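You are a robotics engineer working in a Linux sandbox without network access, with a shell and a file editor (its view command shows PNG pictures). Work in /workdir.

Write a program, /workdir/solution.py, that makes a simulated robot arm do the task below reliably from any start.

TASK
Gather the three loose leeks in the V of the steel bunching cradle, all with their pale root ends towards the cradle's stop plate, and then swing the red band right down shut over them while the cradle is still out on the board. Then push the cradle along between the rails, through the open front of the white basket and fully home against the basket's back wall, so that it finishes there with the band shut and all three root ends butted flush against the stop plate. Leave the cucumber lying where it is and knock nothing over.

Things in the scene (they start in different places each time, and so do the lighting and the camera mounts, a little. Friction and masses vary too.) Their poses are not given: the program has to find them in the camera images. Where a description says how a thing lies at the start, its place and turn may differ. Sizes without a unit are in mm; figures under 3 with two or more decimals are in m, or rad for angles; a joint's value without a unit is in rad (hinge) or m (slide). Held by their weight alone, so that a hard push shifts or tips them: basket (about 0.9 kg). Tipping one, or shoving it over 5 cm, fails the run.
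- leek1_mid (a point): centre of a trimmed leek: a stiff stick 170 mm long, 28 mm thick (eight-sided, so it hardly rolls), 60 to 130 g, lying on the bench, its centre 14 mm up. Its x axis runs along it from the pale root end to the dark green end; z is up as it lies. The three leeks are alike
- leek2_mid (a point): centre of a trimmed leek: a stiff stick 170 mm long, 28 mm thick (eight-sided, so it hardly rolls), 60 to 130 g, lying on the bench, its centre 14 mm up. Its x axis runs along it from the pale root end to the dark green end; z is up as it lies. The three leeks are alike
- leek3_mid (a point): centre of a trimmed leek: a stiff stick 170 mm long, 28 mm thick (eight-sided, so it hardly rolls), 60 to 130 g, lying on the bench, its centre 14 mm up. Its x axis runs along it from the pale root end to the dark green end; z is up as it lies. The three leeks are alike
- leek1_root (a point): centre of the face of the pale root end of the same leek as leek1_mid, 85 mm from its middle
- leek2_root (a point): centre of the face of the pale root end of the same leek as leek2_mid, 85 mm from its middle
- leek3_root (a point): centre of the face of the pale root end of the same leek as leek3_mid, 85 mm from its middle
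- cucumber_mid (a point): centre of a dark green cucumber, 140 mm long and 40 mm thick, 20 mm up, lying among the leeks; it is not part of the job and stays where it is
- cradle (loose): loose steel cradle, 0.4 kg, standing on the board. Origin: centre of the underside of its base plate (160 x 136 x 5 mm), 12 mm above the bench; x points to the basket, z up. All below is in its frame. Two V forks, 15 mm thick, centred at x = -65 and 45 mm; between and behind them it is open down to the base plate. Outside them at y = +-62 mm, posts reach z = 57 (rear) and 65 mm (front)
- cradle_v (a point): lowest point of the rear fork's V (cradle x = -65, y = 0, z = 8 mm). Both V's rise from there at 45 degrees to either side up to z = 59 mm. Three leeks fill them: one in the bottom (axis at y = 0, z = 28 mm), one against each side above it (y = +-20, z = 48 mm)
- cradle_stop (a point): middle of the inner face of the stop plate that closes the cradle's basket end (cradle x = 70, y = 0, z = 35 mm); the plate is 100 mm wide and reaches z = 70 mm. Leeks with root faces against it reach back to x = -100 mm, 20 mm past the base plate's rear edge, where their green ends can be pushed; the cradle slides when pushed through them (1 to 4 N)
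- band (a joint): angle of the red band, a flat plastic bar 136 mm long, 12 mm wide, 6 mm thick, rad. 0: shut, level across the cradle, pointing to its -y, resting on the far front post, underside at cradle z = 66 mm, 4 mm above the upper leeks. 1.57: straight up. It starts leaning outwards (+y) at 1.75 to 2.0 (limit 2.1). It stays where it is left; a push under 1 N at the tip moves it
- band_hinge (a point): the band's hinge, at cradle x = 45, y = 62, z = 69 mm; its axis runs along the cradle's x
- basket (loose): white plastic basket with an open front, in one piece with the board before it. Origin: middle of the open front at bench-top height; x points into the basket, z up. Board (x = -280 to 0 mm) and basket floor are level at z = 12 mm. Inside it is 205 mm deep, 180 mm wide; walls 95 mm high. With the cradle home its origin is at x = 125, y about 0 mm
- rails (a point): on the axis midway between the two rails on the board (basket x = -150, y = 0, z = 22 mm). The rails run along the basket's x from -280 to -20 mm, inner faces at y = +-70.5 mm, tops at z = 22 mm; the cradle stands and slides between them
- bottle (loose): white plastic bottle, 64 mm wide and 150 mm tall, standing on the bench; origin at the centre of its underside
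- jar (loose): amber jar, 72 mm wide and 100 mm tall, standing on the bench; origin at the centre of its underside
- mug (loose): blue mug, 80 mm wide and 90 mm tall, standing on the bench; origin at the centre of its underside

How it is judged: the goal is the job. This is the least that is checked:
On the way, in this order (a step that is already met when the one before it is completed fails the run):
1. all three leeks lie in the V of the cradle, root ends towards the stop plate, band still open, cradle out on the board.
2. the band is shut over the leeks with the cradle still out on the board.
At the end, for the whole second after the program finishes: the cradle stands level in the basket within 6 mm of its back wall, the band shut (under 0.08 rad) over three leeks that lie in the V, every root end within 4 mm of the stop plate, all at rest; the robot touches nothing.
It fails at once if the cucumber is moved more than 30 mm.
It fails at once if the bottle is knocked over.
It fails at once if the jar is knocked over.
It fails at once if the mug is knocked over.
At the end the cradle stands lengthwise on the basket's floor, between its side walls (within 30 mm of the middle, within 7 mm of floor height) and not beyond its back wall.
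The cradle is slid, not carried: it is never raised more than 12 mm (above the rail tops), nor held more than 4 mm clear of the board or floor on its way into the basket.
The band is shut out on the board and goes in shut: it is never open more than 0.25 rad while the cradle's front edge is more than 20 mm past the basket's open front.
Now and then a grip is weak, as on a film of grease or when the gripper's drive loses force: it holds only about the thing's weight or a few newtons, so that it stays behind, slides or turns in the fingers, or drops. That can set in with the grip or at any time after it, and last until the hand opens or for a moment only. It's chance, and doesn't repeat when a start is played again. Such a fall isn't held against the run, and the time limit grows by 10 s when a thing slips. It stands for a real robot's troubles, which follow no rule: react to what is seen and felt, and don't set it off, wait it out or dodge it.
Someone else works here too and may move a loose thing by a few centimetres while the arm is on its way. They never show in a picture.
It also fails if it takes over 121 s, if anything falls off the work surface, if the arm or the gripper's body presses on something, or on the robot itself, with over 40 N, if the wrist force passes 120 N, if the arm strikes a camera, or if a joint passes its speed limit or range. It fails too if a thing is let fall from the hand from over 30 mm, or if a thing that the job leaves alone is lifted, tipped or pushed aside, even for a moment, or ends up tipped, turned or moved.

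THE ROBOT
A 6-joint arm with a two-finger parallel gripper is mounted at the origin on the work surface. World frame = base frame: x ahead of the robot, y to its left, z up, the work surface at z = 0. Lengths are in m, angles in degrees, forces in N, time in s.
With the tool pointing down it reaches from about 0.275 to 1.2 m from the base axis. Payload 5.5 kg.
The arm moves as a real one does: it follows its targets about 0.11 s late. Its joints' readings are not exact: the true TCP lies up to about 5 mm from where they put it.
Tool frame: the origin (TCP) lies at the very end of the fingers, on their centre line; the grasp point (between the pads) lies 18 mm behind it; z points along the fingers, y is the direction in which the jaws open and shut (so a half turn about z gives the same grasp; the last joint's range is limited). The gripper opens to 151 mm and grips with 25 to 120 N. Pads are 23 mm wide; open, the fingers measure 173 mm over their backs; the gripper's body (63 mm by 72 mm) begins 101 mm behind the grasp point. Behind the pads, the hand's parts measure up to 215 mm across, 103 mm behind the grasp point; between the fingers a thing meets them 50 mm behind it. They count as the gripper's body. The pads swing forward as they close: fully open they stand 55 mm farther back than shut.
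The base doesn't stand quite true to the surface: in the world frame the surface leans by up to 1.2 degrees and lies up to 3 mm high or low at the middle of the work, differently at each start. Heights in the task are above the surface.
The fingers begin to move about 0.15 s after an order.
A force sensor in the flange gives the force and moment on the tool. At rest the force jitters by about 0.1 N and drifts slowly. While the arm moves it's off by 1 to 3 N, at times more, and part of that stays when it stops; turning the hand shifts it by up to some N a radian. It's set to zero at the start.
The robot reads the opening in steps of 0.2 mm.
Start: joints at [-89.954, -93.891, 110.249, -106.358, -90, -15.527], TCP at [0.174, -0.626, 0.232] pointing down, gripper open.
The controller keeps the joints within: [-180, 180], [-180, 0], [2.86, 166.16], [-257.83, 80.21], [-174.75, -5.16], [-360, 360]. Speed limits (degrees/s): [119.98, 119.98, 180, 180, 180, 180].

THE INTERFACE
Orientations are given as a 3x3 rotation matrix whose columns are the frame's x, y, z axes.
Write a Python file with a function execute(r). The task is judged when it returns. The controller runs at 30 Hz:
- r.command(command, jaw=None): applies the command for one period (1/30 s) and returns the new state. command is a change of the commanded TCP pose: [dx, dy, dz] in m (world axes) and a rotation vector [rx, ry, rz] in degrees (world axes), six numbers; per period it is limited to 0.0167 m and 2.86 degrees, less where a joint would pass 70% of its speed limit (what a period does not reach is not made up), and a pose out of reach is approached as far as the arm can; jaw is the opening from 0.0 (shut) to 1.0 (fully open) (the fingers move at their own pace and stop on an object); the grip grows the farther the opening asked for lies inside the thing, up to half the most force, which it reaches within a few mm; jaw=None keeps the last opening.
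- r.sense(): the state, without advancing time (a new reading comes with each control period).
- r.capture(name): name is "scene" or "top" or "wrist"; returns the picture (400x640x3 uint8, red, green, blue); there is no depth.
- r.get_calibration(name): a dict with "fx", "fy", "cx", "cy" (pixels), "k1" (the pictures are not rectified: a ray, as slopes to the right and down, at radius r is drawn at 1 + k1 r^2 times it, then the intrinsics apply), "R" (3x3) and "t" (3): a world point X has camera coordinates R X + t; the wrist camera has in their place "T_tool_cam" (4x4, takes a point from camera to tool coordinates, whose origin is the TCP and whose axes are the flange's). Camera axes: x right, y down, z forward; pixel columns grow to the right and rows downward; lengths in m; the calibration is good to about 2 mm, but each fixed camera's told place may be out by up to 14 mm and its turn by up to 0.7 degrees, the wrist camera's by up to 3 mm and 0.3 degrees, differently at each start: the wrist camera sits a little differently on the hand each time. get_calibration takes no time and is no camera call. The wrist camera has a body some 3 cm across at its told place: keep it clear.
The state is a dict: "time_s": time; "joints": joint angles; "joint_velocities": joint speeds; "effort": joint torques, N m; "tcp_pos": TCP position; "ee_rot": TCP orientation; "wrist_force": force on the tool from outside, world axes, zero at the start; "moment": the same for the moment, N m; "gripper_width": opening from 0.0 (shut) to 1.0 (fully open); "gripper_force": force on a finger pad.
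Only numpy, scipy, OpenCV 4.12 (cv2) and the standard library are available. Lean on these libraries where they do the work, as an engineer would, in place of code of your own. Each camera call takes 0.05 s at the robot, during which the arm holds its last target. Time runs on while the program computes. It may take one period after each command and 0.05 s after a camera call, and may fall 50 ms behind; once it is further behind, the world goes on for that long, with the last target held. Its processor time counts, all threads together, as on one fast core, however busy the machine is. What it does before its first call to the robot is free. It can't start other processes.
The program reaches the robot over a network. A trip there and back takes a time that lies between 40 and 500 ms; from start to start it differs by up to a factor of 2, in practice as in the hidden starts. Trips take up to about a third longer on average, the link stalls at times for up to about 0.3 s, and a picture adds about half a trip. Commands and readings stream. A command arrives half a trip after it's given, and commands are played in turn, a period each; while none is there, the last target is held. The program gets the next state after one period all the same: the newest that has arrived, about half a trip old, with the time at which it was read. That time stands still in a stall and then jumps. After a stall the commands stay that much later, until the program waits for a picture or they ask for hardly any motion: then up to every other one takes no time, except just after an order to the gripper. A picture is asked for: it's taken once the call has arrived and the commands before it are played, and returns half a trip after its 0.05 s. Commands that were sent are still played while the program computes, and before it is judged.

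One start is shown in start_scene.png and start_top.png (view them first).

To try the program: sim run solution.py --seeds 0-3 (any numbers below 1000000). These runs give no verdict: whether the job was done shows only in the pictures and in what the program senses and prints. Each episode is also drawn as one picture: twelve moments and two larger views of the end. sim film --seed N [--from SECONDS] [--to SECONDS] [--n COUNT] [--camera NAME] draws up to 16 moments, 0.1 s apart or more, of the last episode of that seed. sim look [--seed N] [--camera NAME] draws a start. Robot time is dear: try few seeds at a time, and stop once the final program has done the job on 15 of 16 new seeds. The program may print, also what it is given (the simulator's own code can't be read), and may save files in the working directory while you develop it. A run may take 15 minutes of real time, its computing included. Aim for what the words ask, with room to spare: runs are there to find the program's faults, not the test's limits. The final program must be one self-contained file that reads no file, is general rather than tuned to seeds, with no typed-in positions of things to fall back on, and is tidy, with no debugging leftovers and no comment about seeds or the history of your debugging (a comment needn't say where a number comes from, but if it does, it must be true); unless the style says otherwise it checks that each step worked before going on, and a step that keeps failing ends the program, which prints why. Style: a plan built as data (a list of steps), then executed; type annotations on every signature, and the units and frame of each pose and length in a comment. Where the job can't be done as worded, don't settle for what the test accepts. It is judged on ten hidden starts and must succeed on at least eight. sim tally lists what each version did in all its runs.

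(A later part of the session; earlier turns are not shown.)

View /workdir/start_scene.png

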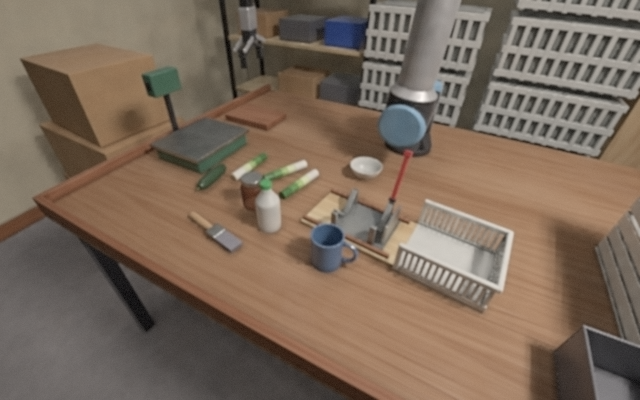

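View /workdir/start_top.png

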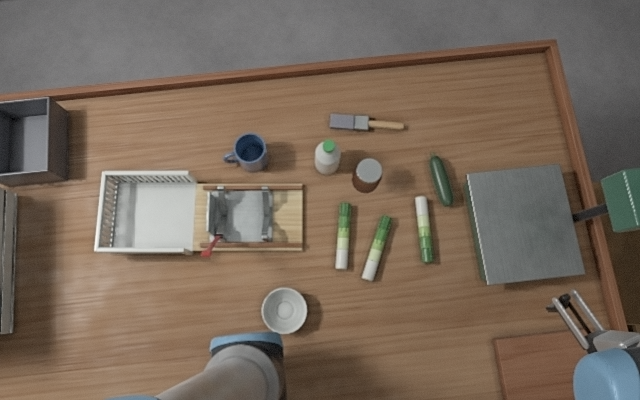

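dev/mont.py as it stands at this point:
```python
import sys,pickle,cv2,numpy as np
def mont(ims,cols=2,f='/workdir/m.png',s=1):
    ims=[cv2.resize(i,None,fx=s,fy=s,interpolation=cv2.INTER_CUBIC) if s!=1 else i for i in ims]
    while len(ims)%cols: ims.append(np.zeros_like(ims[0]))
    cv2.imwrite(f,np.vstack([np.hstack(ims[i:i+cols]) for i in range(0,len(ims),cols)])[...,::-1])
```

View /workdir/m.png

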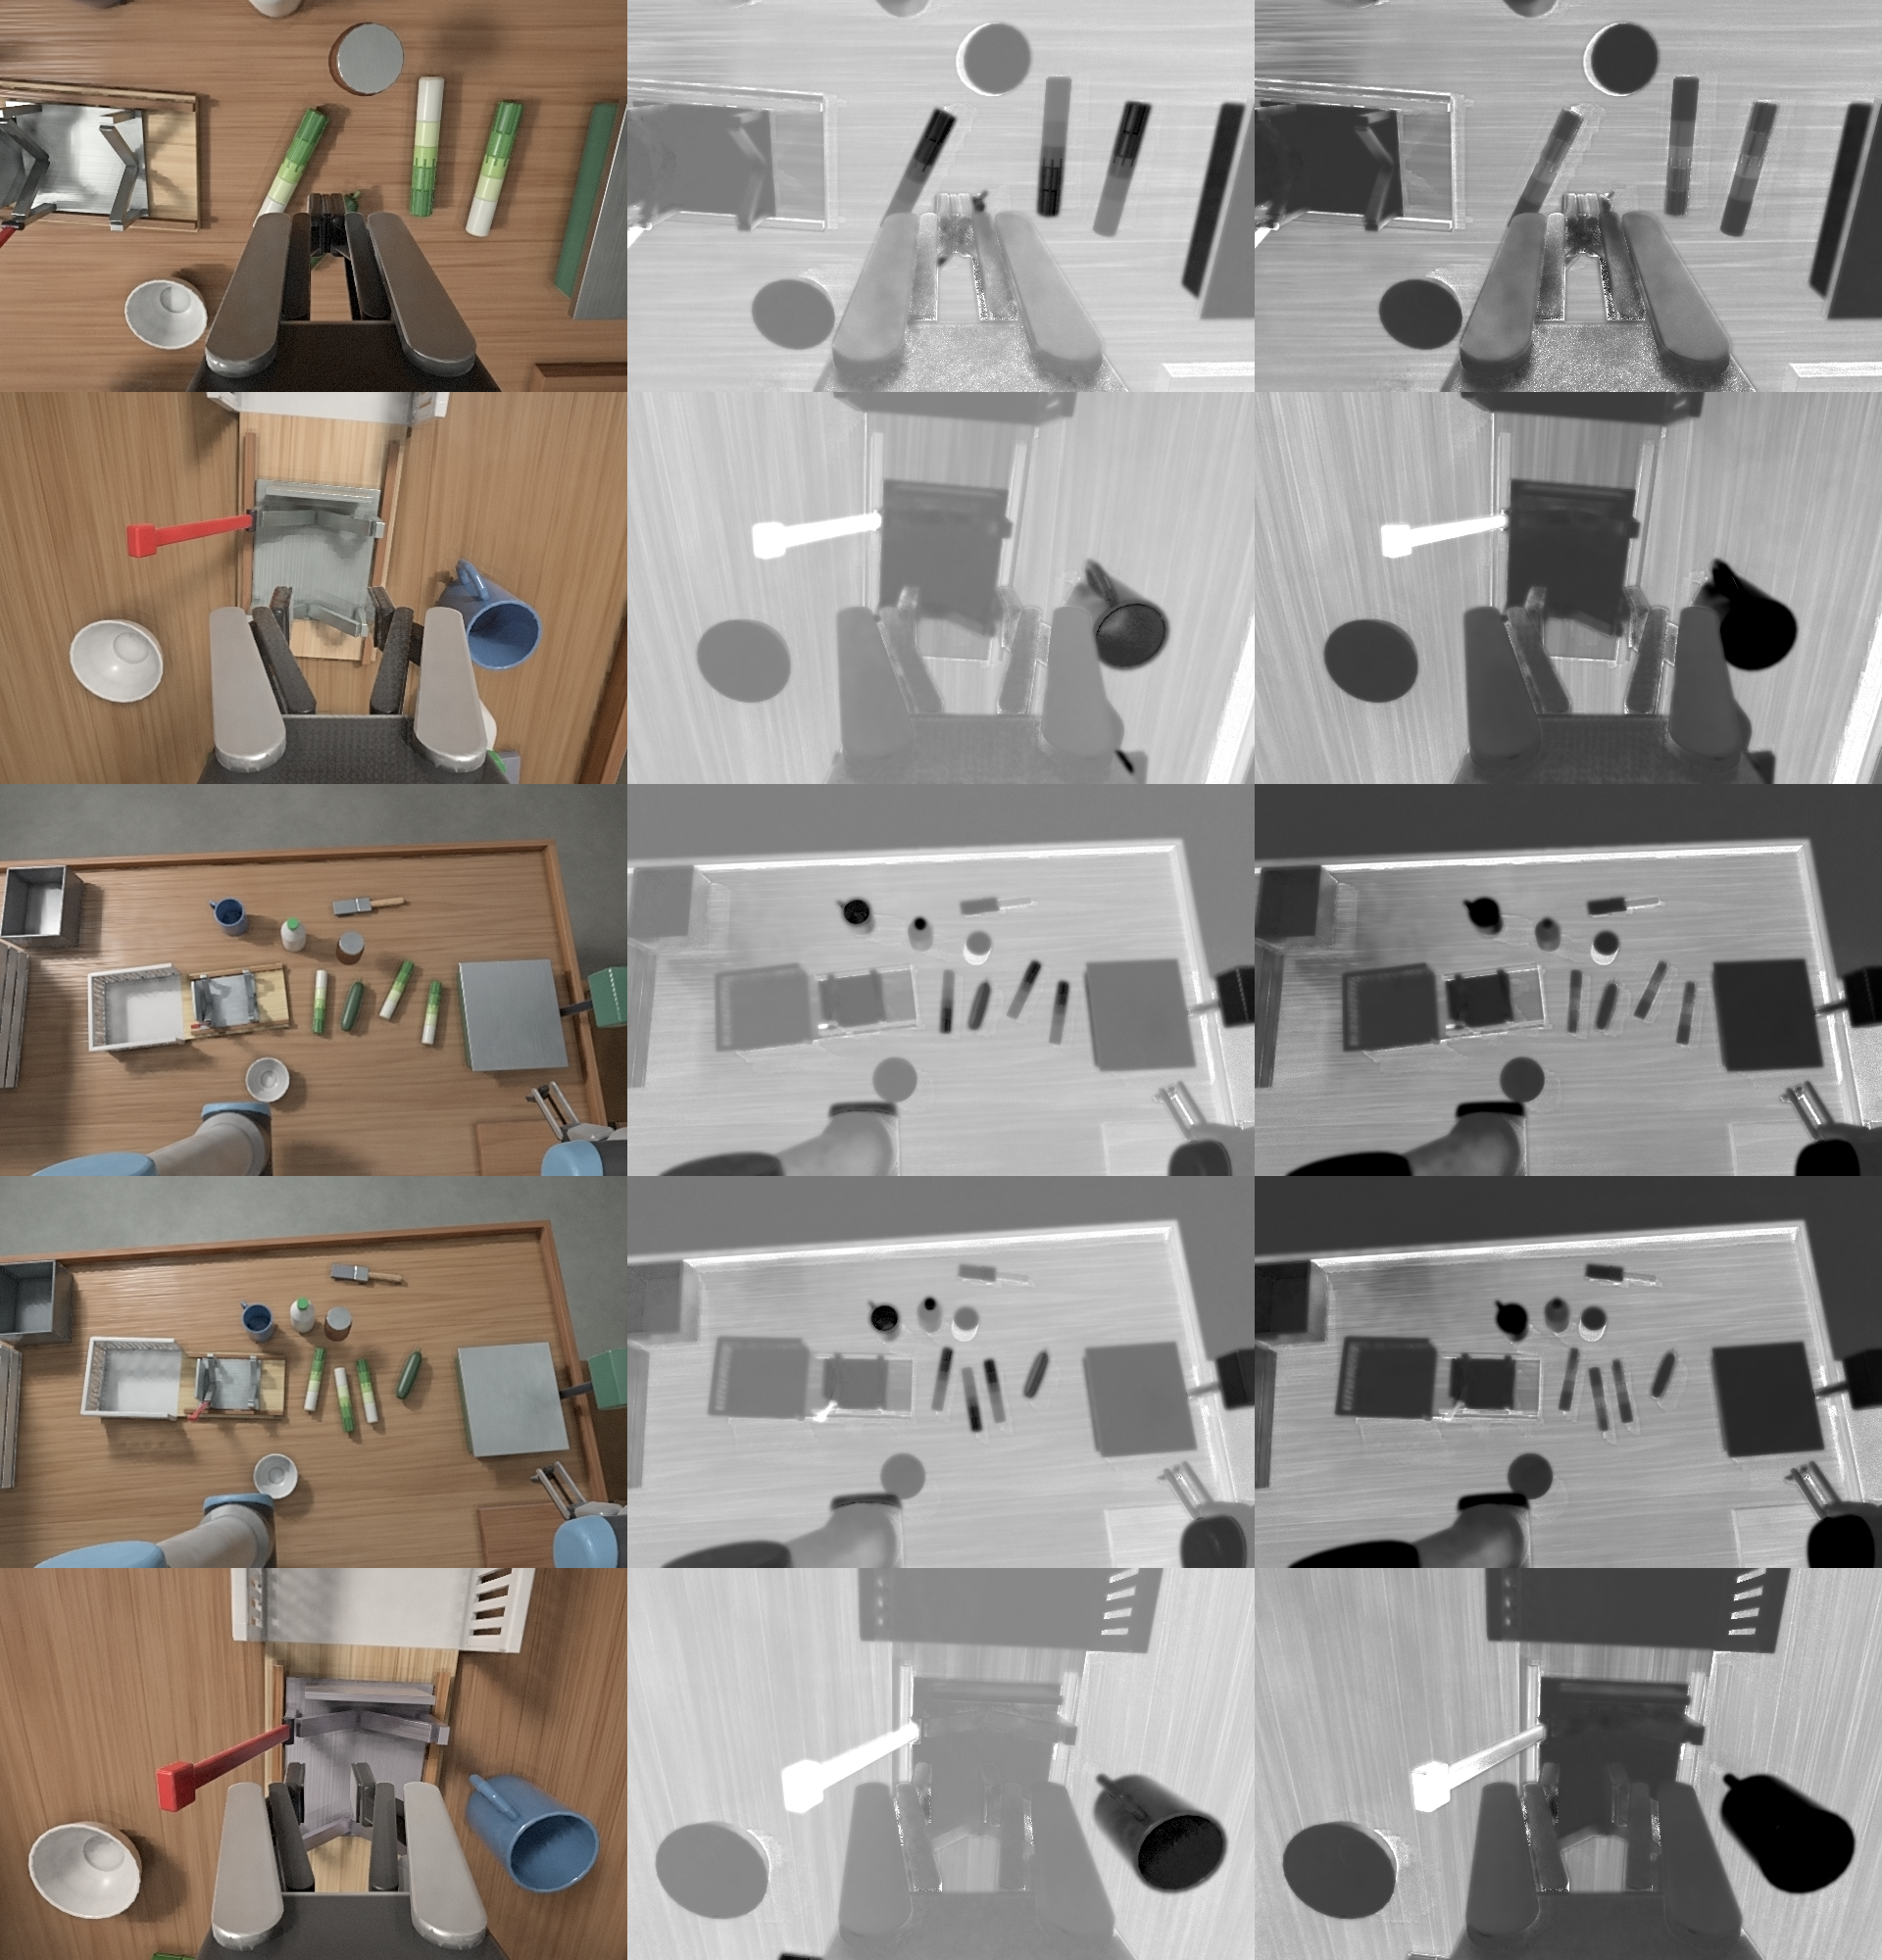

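```bash
cd /workdir/dev; cat > stats.py <<'E'
from mont import *
np.set_printoptions(precision=2,suppress=True,linewidth=200)
for s in range(6,14):
  o=pickle.load(open(f'd/s{s}.pkl','rb'))
  for k in (0,2):
    im=o[k][1]; L=np.log(im.astype(np.float32)+8); gr=L[...,1]-L[...,0]; gb=L[...,1]-L[...,2]
    m=((gr>-0.14)).astype(np.uint8); m=cv2.morphologyEx(m,cv2.MORPH_OPEN,np.ones((3,3)))
    n,lab,st,c=cv2.connectedComponentsWithStats(m)
    print(s,o[k][0],'median',np.median(gr).round(2),np.median(gb).round(2),np.median(L[...,1]).round(2))
    done=0
    for i in range(1,n):
        y,x=np.nonzero(lab==i)
        if len(x)<300: continue
        (cx,cy),(w,h),a=cv2.minAreaRect(np.c_[x,y].astype(np.float32))
        l,ww=max(w,h),min(w,h)
        if not 4.8<l/ww<7 or done: continue
        a=np.radians(a if w>h else a+90); d=np.array([np.cos(a),np.sin(a)])
        P=(np.array([cx,cy])+np.linspace(-.45,.45,16)[:,None]*l*d).round().astype(int)
        f=[cv2.blur(z,(3,3))[P[:,1],P[:,0]] for z in (gr,gb,L[...,1])]
        if f[0][0]>f[0][-1]: f=[z[::-1] for z in f]
        for z in f: print('   ',z)
        done=1
E
python3 stats.py; python3 -c "
from mont import *
up=lambda im,x,y,w,h,s:cv2.resize(im[y:y+h,x:x+w],None,fx=s,fy=s,interpolation=cv2.INTER_CUBIC)
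o=pickle.load(open('d/s7.pkl','rb'));p=pickle.load(open('d/s6.pkl','rb'));q=pickle.load(open('d/s12.pkl','rb'))
mont([up(o[4][1],0,100,260,200,3),up(p[4][1],130,50,260,200,3),up(o[2][1],380,60,260,200,3),up(q[4][1],190,0,260,200,3)])"
```

View /workdir/m.png

```text
6 top median -0.19 0.18 4.66
6 wrist median -0.22 0.22 4.79
    [-0.02 -0.02 -0.02 -0.02  0.02  0.01  0.02  0.11  0.12  0.22  0.28  0.28  0.31  0.32  0.32  0.31]
    [0.06 0.06 0.06 0.06 0.19 0.21 0.21 0.41 0.4  0.44 0.47 0.47 0.48 0.42 0.41 0.4 ]
    [5.42 5.42 5.41 5.42 5.42 5.41 5.42 5.33 5.34 5.17 5.13 5.12 4.91 4.78 4.66 4.56]
7 top median -0.19 0.16 4.77
7 wrist median -0.23 0.23 4.76
    [-0.   -0.   -0.   -0.   -0.    0.03  0.04  0.04  0.12  0.2   0.29  0.29  0.28  0.28  0.3   0.31]
    [0.05 0.05 0.05 0.05 0.06 0.2  0.21 0.21 0.38 0.47 0.47 0.42 0.4  0.36 0.38 0.39]
    [5.3  5.34 5.36 5.35 5.35 5.37 5.36 5.37 5.29 5.05 4.94 4.94 4.99 4.96 4.93 4.94]
8 top median -0.18 0.21 4.7
8 wrist median -0.21 0.25 4.74
    [-0.01 -0.01 -0.01 -0.01  0.03  0.03  0.03  0.12  0.13  0.24  0.28  0.27  0.34  0.33  0.31  0.33]
    [0.05 0.05 0.05 0.06 0.2  0.2  0.21 0.39 0.38 0.47 0.43 0.43 0.47 0.4  0.4  0.41]
    [5.36 5.37 5.37 5.38 5.37 5.37 5.36 5.24 5.24 5.01 5.02 5.04 4.81 4.79 4.81 4.8 ]
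9 top median -0.17 0.18 4.81
9 wrist median -0.2 0.24 4.79
    [-0.02 -0.02 -0.02 -0.02  0.02  0.02  0.02  0.1   0.13  0.22  0.26  0.26  0.27  0.26  0.28  0.28]
    [0.06 0.06 0.06 0.06 0.2  0.21 0.21 0.39 0.42 0.48 0.45 0.45 0.45 0.39 0.41 0.42]
    [5.34 5.35 5.35 5.33 5.34 5.35 5.35 5.23 5.19 4.99 4.98 5.   4.93 4.93 4.91 4.9 ]
10 top median -0.18 0.16 4.68
10 wrist median -0.21 0.24 4.91
    [-0.01 -0.01 -0.01 -0.01  0.02  0.02  0.02  0.1   0.16  0.25  0.27  0.28  0.3   0.3   0.3   0.31]
    [0.07 0.07 0.07 0.07 0.2  0.2  0.21 0.38 0.44 0.46 0.44 0.46 0.43 0.41 0.42 0.43]
    [5.49 5.5  5.5  5.5  5.5  5.5  5.5  5.4  5.24 5.15 5.16 5.15 5.1  5.11 5.08 5.06]
11 top median -0.18 0.22 4.83
11 wrist median -0.22 0.27 4.78
12 top median -0.18 0.21 4.84
12 wrist median -0.21 0.26 4.85
    [-0.01 -0.01 -0.01 -0.01  0.03  0.03  0.04  0.12  0.14  0.28  0.29  0.29  0.37  0.34  0.34  0.34]
    [0.05 0.05 0.05 0.05 0.2  0.2  0.21 0.4  0.39 0.52 0.46 0.46 0.52 0.42 0.42 0.43]
    [5.36 5.36 5.37 5.35 5.35 5.35 5.38 5.25 5.26 4.97 5.03 5.04 4.79 4.84 4.81 4.67]
13 top median -0.16 0.19 4.72
13 wrist median -0.2 0.26 4.89
    [-0.02 -0.02 -0.02 -0.02  0.02  0.02  0.02  0.11  0.14  0.21  0.25  0.24  0.27  0.26  0.27  0.27]
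    [0.06 0.06 0.05 0.06 0.2  0.2  0.2  0.39 0.4  0.43 0.41 0.41 0.42 0.38 0.39 0.39]
    [5.42 5.42 5.42 5.4  5.44 5.43 5.43 5.31 5.22 5.11 5.12 5.11 5.01 4.97 4.95 4.94]
```

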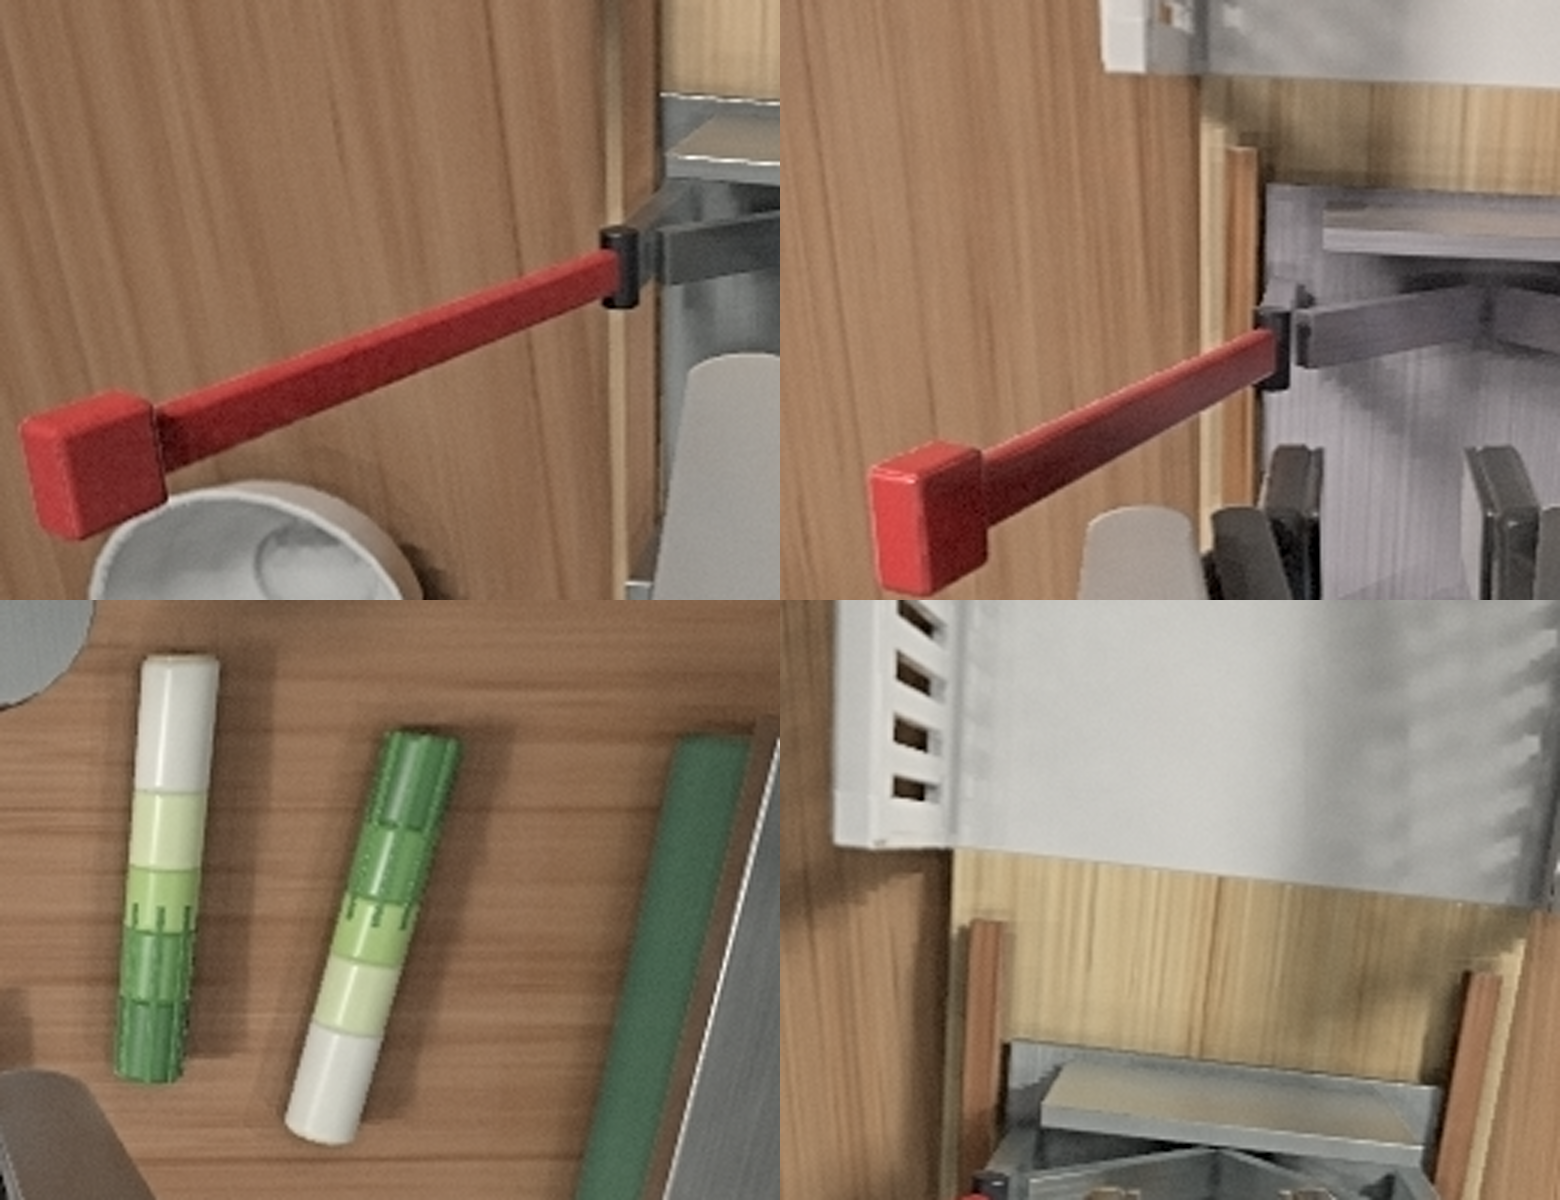

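```bash
cd /workdir/dev; cat > core.py <<'E'
from __future__ import annotations
from dataclasses import dataclass, field
from typing import Any, Callable, Sequence
import cv2
import numpy as np
from scipy.optimize import least_squares
from scipy.spatial import ConvexHull
from scipy.spatial.transform import Rotation
Array = np.ndarray
MM = 0.001

def pose(xyz=(0,0,0), turn=(0,0,0)):
    out = np.eye(4)
    out[:3, :3] = cv2.Rodrigues(np.asarray(turn, float))[0]
    out[:3, 3] = xyz
    return out

def apply(frame, points):
    return np.asarray(points) @ frame[:3, :3].T + frame[:3, 3]

class Solid:
    def __init__(self, corners_mm):
        self.corners = np.asarray(corners_mm, float) * MM
        self.planes = np.unique(ConvexHull(self.corners).equations.round(6), axis=0)
    def blocks(self, eye, points, grow):
        normals, offsets = self.planes[:, :3], self.planes[:, 3] - grow
        rate = (points - eye) @ normals.T
        rate[np.abs(rate) < 1e-12] = 1e-12
        cross = -(normals @ eye + offsets) / rate
        enter = np.where(rate < 0, cross, 0.0).max(axis=1)
        leave = np.where(rate > 0, cross, 1.0).min(axis=1)
        return enter < np.minimum(leave, 1.0)

def box(x, y, z):
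    return Solid([(a, b, c) for a in x for b in y for c in z])
def rod(x, r, y=0, z=0):
    t=np.linspace(0,2*np.pi,16,endpoint=False)
    return Solid([(a, y+r*np.cos(b), z+r*np.sin(b)) for a in x for b in t])

def hand(opening):
    half = opening / MM / 2
    back = 80 - np.sqrt(80**2 - min(half,75.5)**2)
    parts = [box((-36, 36), (-36, 36), (-200, -119))]
    for s in (-1, 1):
        parts.append(box((-11.5, 11.5), (s * half, s * (half + 11)), (-50 - back, -back)))
        parts.append(Solid([(x, s * y, z) for x in (-19, 19) for y, z in
                            ((half + 9, -34 - back), (half + 35, -34 - back), (half + 35, -55 - back), (44, -135), (7, -119))]))
    return parts

class View:
    def __init__(self, rgb, cal, camera, blockers=()):
        self.rgb = rgb
        self.camera = camera
        self.to_camera = np.linalg.inv(camera)
        self.focal = np.array([cal["fx"], cal["fy"]]); self.centre = np.array([cal["cx"], cal["cy"]]); self.k1 = cal["k1"]
        self.blockers = list(blockers)
        image = rgb.astype(np.float32)
        self.edge_image = cv2.GaussianBlur(cv2.cvtColor(image, cv2.COLOR_RGB2YCrCb), (0, 0), 0.6) * np.float32([1, 3, 3])
        log = np.log(cv2.blur(image, (3, 3)) + 8)
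        self.tint = np.dstack([log[..., 1] - log[..., 0], log[..., 1] - log[..., 2], log[..., 1]])
        self.warmth = 2 * log[..., 0] - log[..., 1] - log[..., 2]
    def project(self, points):
        local = apply(self.to_camera, points)
        slope = local[..., :2] / np.maximum(local[..., 2:], 0.01)
        return slope * (1 + self.k1 * np.minimum((slope**2).sum(-1, keepdims=True),4)) * self.focal + self.centre
    def lift(self, pixels, height):
        slope = (np.asarray(pixels,float) - self.centre) / self.focal
        slope = slope / (1 + self.k1 * (slope**2).sum(-1, keepdims=True))
        ray = np.concatenate([slope, np.ones_like(slope[..., :1])], -1) @ self.camera[:3, :3].T
        return self.camera[:3, 3] + ray * (height - self.camera[2, 3]) / ray[..., 2:]
    def sees(self, points, others=()):
        pixels = self.project(points)
        seen = ((pixels > 4) & (pixels < np.array(self.rgb.shape[1::-1]) - 5)).all(-1)
        for body, frame, grow in [*self.blockers, *others]:
            inverse = np.linalg.inv(frame)
            eye, local = apply(inverse, self.camera[:3, 3]), apply(inverse, points)
            for solid in body:
                seen &= ~solid.blocks(eye, local, grow)
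        return seen

def sample(image, pixels):
    flat = pixels.reshape(-1, pixels.shape[-2], 2).astype(np.float32)
    out = cv2.remap(image, flat, None, cv2.INTER_LINEAR, borderMode=cv2.BORDER_REPLICATE)
    return out.reshape(pixels.shape[:-1] + image.shape[2:])

def outline(view, body, frame, others, spacing=5.0):
    points, normals, ids = [], [], []
    for k,solid in enumerate(body):
        pixels = view.project(apply(frame, solid.corners))
        ring = cv2.convexHull(pixels.astype(np.float32), returnPoints=False)[:, 0]
        for a, b in zip(ring, np.roll(ring, -1)):
            along = pixels[b] - pixels[a]
            length = np.hypot(*along)
            count = min(int(length / spacing + 0.6), 60)
            if count:
                share = (np.arange(count)[:, None] + 0.5) / count
                points.append(solid.corners[a] + share * (solid.corners[b] - solid.corners[a]))
                normals.append(np.tile([along[1] / length, -along[0] / length], (count, 1)))
                ids+= [k]*count
    points, normals = np.vstack(points), np.vstack(normals)
    seen = view.sees(apply(frame, points), others)
    return points[seen], normals[seen], np.array(ids)[seen]

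def find_edges(view, pixels, normals, reach):
    steps = np.arange(-reach - 1, reach + 1.01, 0.5)
    profile = sample(view.edge_image, pixels[:, None] + steps[:, None] * normals[:, None])
    strength = np.linalg.norm(profile[:, 2:] - profile[:, :-2], axis=2)
    steps = steps[1:-1]
    inner = strength[:, 1:-1]
    peaks = (inner >= strength[:, :-2]) & (inner > strength[:, 2:])
    best = (inner * peaks * np.exp(-0.5 * (steps[1:-1] / reach) ** 2)).argmax(1) + 1
    rows = np.arange(len(best))
    a, b, c = (strength[rows, best + k] for k in (-1, 0, 1))
    shift = steps[best] + 0.25 * np.clip((a - c) / np.minimum(a - 2 * b + c, -1e-6), -2, 2)
    return shift, np.clip((b - 4) / 12, 0, 1) * peaks.any(1)

def fit_edges(views, bodies, place, sigma, reaches=(5,3,2), others=(), x0=None, dbg=None):
    sigma = np.asarray(sigma, float)
    x = np.zeros(len(sigma)) if x0 is None else x0/sigma
    for reach in reaches:
        frames = place(x * sigma)
        solid = [(body, frame, -0.3 * MM) for body, frame in zip(bodies, frames)]
        matches = []
        for view in views:
            for k, body in enumerate(bodies):
                points, normals, ids = outline(view, body, frames[k], [*solid, *others])
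                if len(points):
                    pixels = view.project(apply(frames[k], points))
                    shift, weight = find_edges(view, pixels, normals, reach)
                    matches.append((view, k, points, normals, (pixels * normals).sum(1) + shift, weight, ids))
        def misses(x):
            frames = place(x * sigma)
            return np.concatenate([(view.project(apply(frames[k], points)) * normals).sum(1) - target for view, k, points, normals, target, *_ in matches])
        weight = np.concatenate([m[5] for m in matches])
        scale = reach / 3
        def cost(x):
            m = misses(x)
            return np.concatenate([0.5*np.sqrt(weight) * np.sign(m) * scale*np.sqrt(np.log1p((m / scale) ** 2)), x])
        x = least_squares(cost, x, method="lm", max_nfev=8 * (len(x) + 1), xtol=1e-3, ftol=1e-3).x
    m=misses(x)
    if dbg is not None: dbg[:]=[matches,place(x*sigma)]
    return x * sigma, float((weight * (np.abs(m) < 1.0)).mean())
E
cat > util.py <<'E'
from core import *
from mont import *
np.set_printoptions(precision=2,suppress=True,linewidth=200)
def tool(s):
    T=np.eye(4);T[:3,:3]=s['ee_rot'];T[:3,3]=s['tcp_pos'];return T
def mk(o,fix=np.eye(4),block=True):
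    n,im,s,c=o
    if n=='wrist':
        T=tool(s); return View(im,c,T@fix@c['T_tool_cam'],[(hand(s['gripper_width']*.151),T,0.002)] if block else [])
    T=np.eye(4);T[:3,:3]=c['R'];T[:3,3]=c['t']; return View(im,c,np.linalg.inv(T))
def draw(v,placed,s=2,vis=True):
    im=cv2.resize(v.rgb,None,fx=s,fy=s,interpolation=cv2.INTER_CUBIC)
    for b,f in placed:
        p,n,_=outline(v,b,f,[(bb,ff,-.0003) for bb,ff in placed] if vis else [],3)
        for q in v.project(apply(f,p)):
            q=((q+.5)*s-.5).round().astype(int); im[max(q[1],0):q[1]+1,max(q[0],0):q[0]+1]=(0,255,255);im[max(q[1],0):q[1]+2,max(q[0],0):q[0]+2]=(0,255,255)
    return im
E
python3 -c "
from util import *
o=pickle.load(open('d/p1.pkl','rb'))
ims=[]
for k in (3,4,5,9):
    v=mk(o[k],block=False); ims.append(draw(v,[(hand(o[k][2]['gripper_width']*.151),tool(o[k][2]))],vis=True)[300:,200:1100])
mont(ims)"
```

View /workdir/m.png

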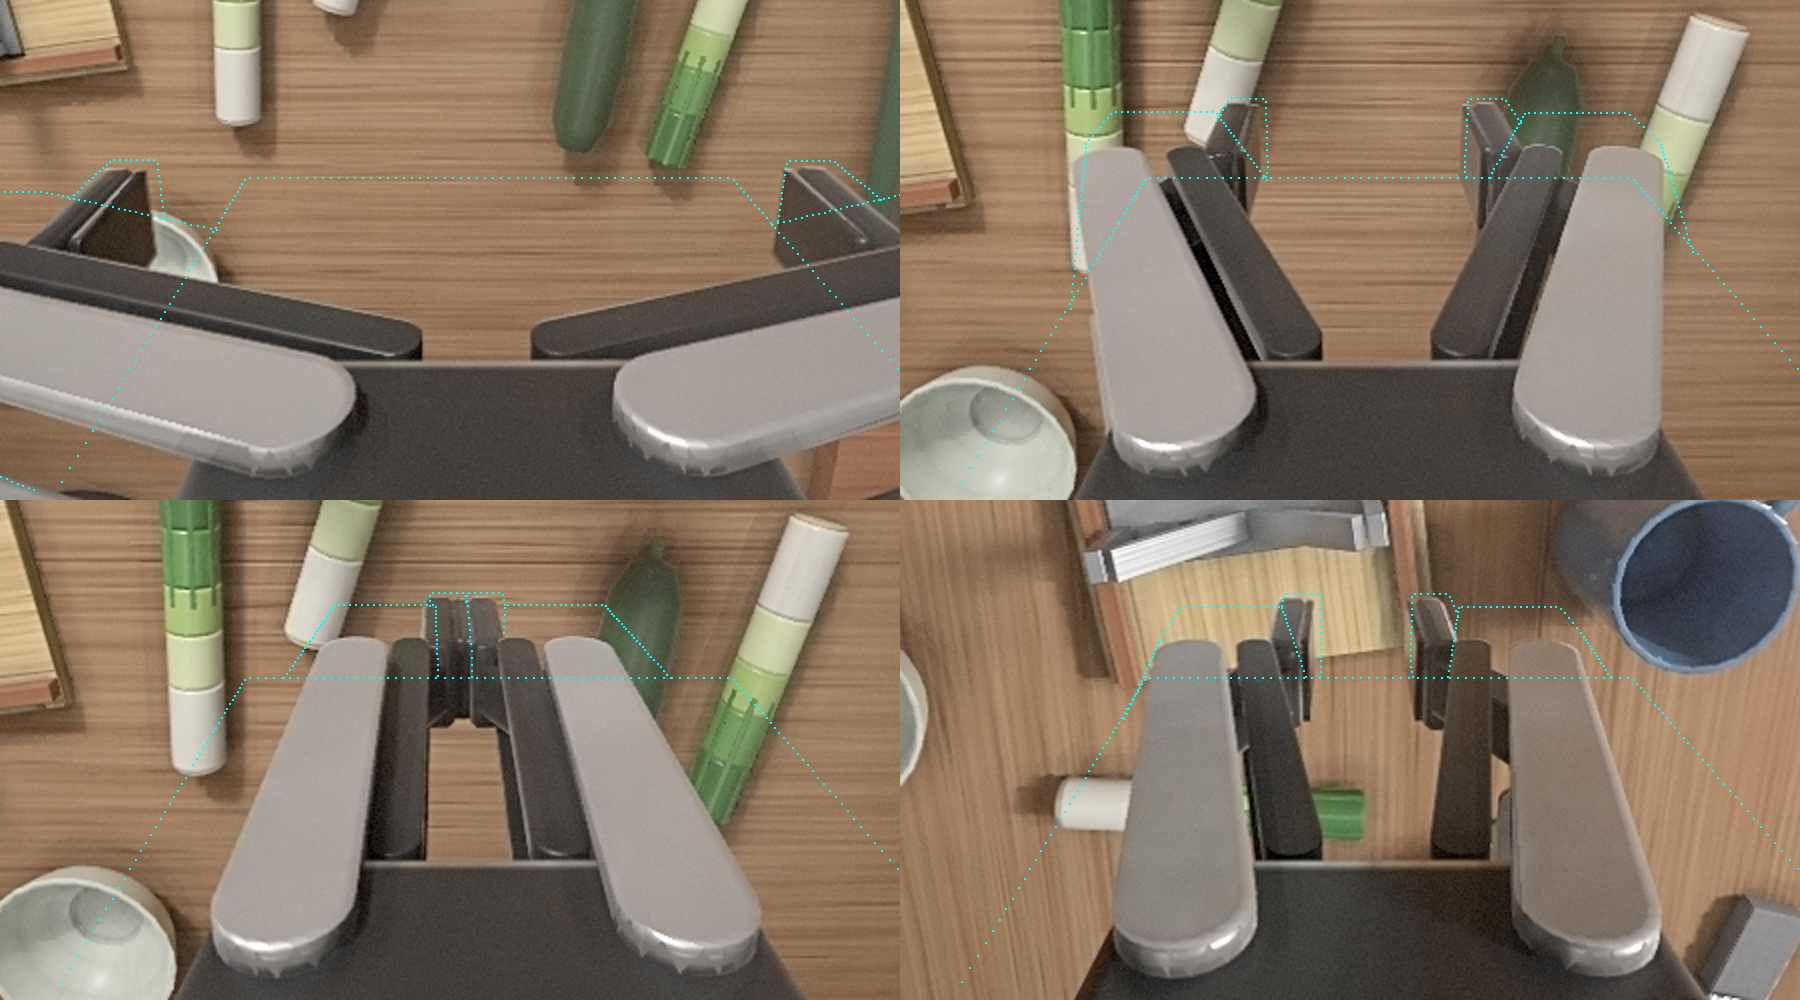

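```bash
cd /workdir/dev; cat > handfit.py <<'E'
from util import *
obs=[pickle.load(open(f'd/s{s}.pkl','rb'))[2] for s in range(6,14)]+[pickle.load(open('d/p1.pkl','rb'))[5]]
def shut(q):
    px,py,y1,z1,r1,y2,z2,r2,bx=q
    t=np.linspace(0,2*np.pi,16,endpoint=False)
    parts=[box((-px,px),(-py,py),(-50,0)),box((-bx,bx),(-25,25),(-200,-130))]
    for s in(-1,1):
        parts.append(Solid([(x,s*(y+r*np.cos(a)),z+r*np.sin(a)) for x in (18,18.5) for y,z,r in((y1,z1,r1),(y2,z2,r2)) for a in t]))
    return parts
q=np.array([11,11,26.5,-64,7,26.5,-144,9.5,12])
views=[View(o[1],o[3],o[3]['T_tool_cam']) for o in obs]
C=obs[0][3]['T_tool_cam']; Ci=np.linalg.inv(C)
pl=lambda x:[C@pose(x[:3],x[3:])@Ci]
sig=np.array([.0017]*3+[.003]*3)
X=np.zeros((len(views),6))
for it in range(5):
    for i,v in enumerate(views):
        X[i],sup=fit_edges([v],[shut(q)],pl,sig,(8,5,3,2) if it<2 else (3,2),x0=X[i])
        if it==4: print(i,X[i,:3]*1e3,np.degrees(X[i,3:]),round(sup,2),'tip',pl(X[i])[0][:3,3]*1e3)
    print('mean',X.mean(0)*1e3); 
    if it==4: break
    X-=X.mean(0)
    # shape step: coordinate search on edge distance
    def cost(q):
        c=0;n=0
        for v,x in zip(views,X):
            b=shut(q);f=pl(x)[0];p,nn,_=outline(v,b,f,[(b,f,-.0003)])
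            sh,w=find_edges(v,v.project(apply(f,p)),nn,3); c+=(w*np.exp(-(sh/(2 if it<2 else 1))**2)).sum();n+=len(p)
        return -c/n
    best=cost(q)
    for st in (.6,.3,.12):
        for k in range(len(q)):
            for d in (st,-st):
                while True:
                    t=q.copy();t[k]+=d;c=cost(t)
                    if c<best: best,q=c,t
                    else: break
    print(q,best)
mont([draw(v,[(shut(q),pl(x)[0])],3)[520:,550:1500] for v,x in list(zip(views,X))[:4]])
E
time python3 handfit.py
```

View /workdir/m.png

```text
mean [0.38 1.28 3.95 0.64 0.2  0.2 ]
[  10.82    9.8    24.58  -61.42    7.9    24.88 -143.22    9.38   12.12] -0.5225854651861843
mean [ 0.01  0.14  0.42  0.08  0.34 -0.61]
[   9.92   10.4    24.58  -62.62    7.9    24.76 -143.22    9.26   12.12] -0.5777608905997983
mean [-0.01  0.07  0.02  0.88  0.27 -0.68]
[  10.04   10.1    24.58  -62.62    7.9    24.76 -143.22    9.26   12.24] -0.42987874183656494
mean [-0.03  0.09 -0.06  0.76  0.5  -0.63]
[  10.46   10.1    24.58  -62.5     7.9    24.76 -143.34    9.26   12.24] -0.42807747557497017
0 [ 1.09  0.11 -2.2 ] [-0.02 -0.02 -0.08] 0.48 tip [ 0.51  1.03 -2.15]
1 [-0.7  -0.57  0.54] [ 0.    0.04 -0.07] 0.53 tip [ 0.39 -0.51  0.69]
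2 [-1.07  0.4  -0.59] [0.02 0.12 0.01] 0.56 tip [-0.11 -0.59 -0.66]
3 [ 1.29 -0.47  0.23] [ 0.05  0.05 -0.07] 0.49 tip [0.57 1.52 0.42]
4 [-1.49  0.32  2.76] [-0.   -0.05 -0.06] 0.56 tip [-1.16 -1.67  2.53]
5 [0.87 1.11 2.42] [ 0.01  0.04 -0.02] 0.51 tip [-1.76  1.03  1.98]
6 [ 0.05 -0.78 -2.04] [ 0.05 -0.03 -0.01] 0.57 tip [ 1.56 -0.07 -1.62]
7 [ 1.57 -0.16 -0.06] [ 0.06  0.04 -0.03] 0.51 tip [0.4  1.76 0.07]
8 [-1.84  0.51 -0.69] [-0.    0.05 -0.01] 0.54 tip [-0.28 -1.64 -0.82]
mean [-0.03  0.05  0.04  0.32  0.48 -0.65]

real	0m27.913s
user	0m25.544s
sys	0m2.876s
```

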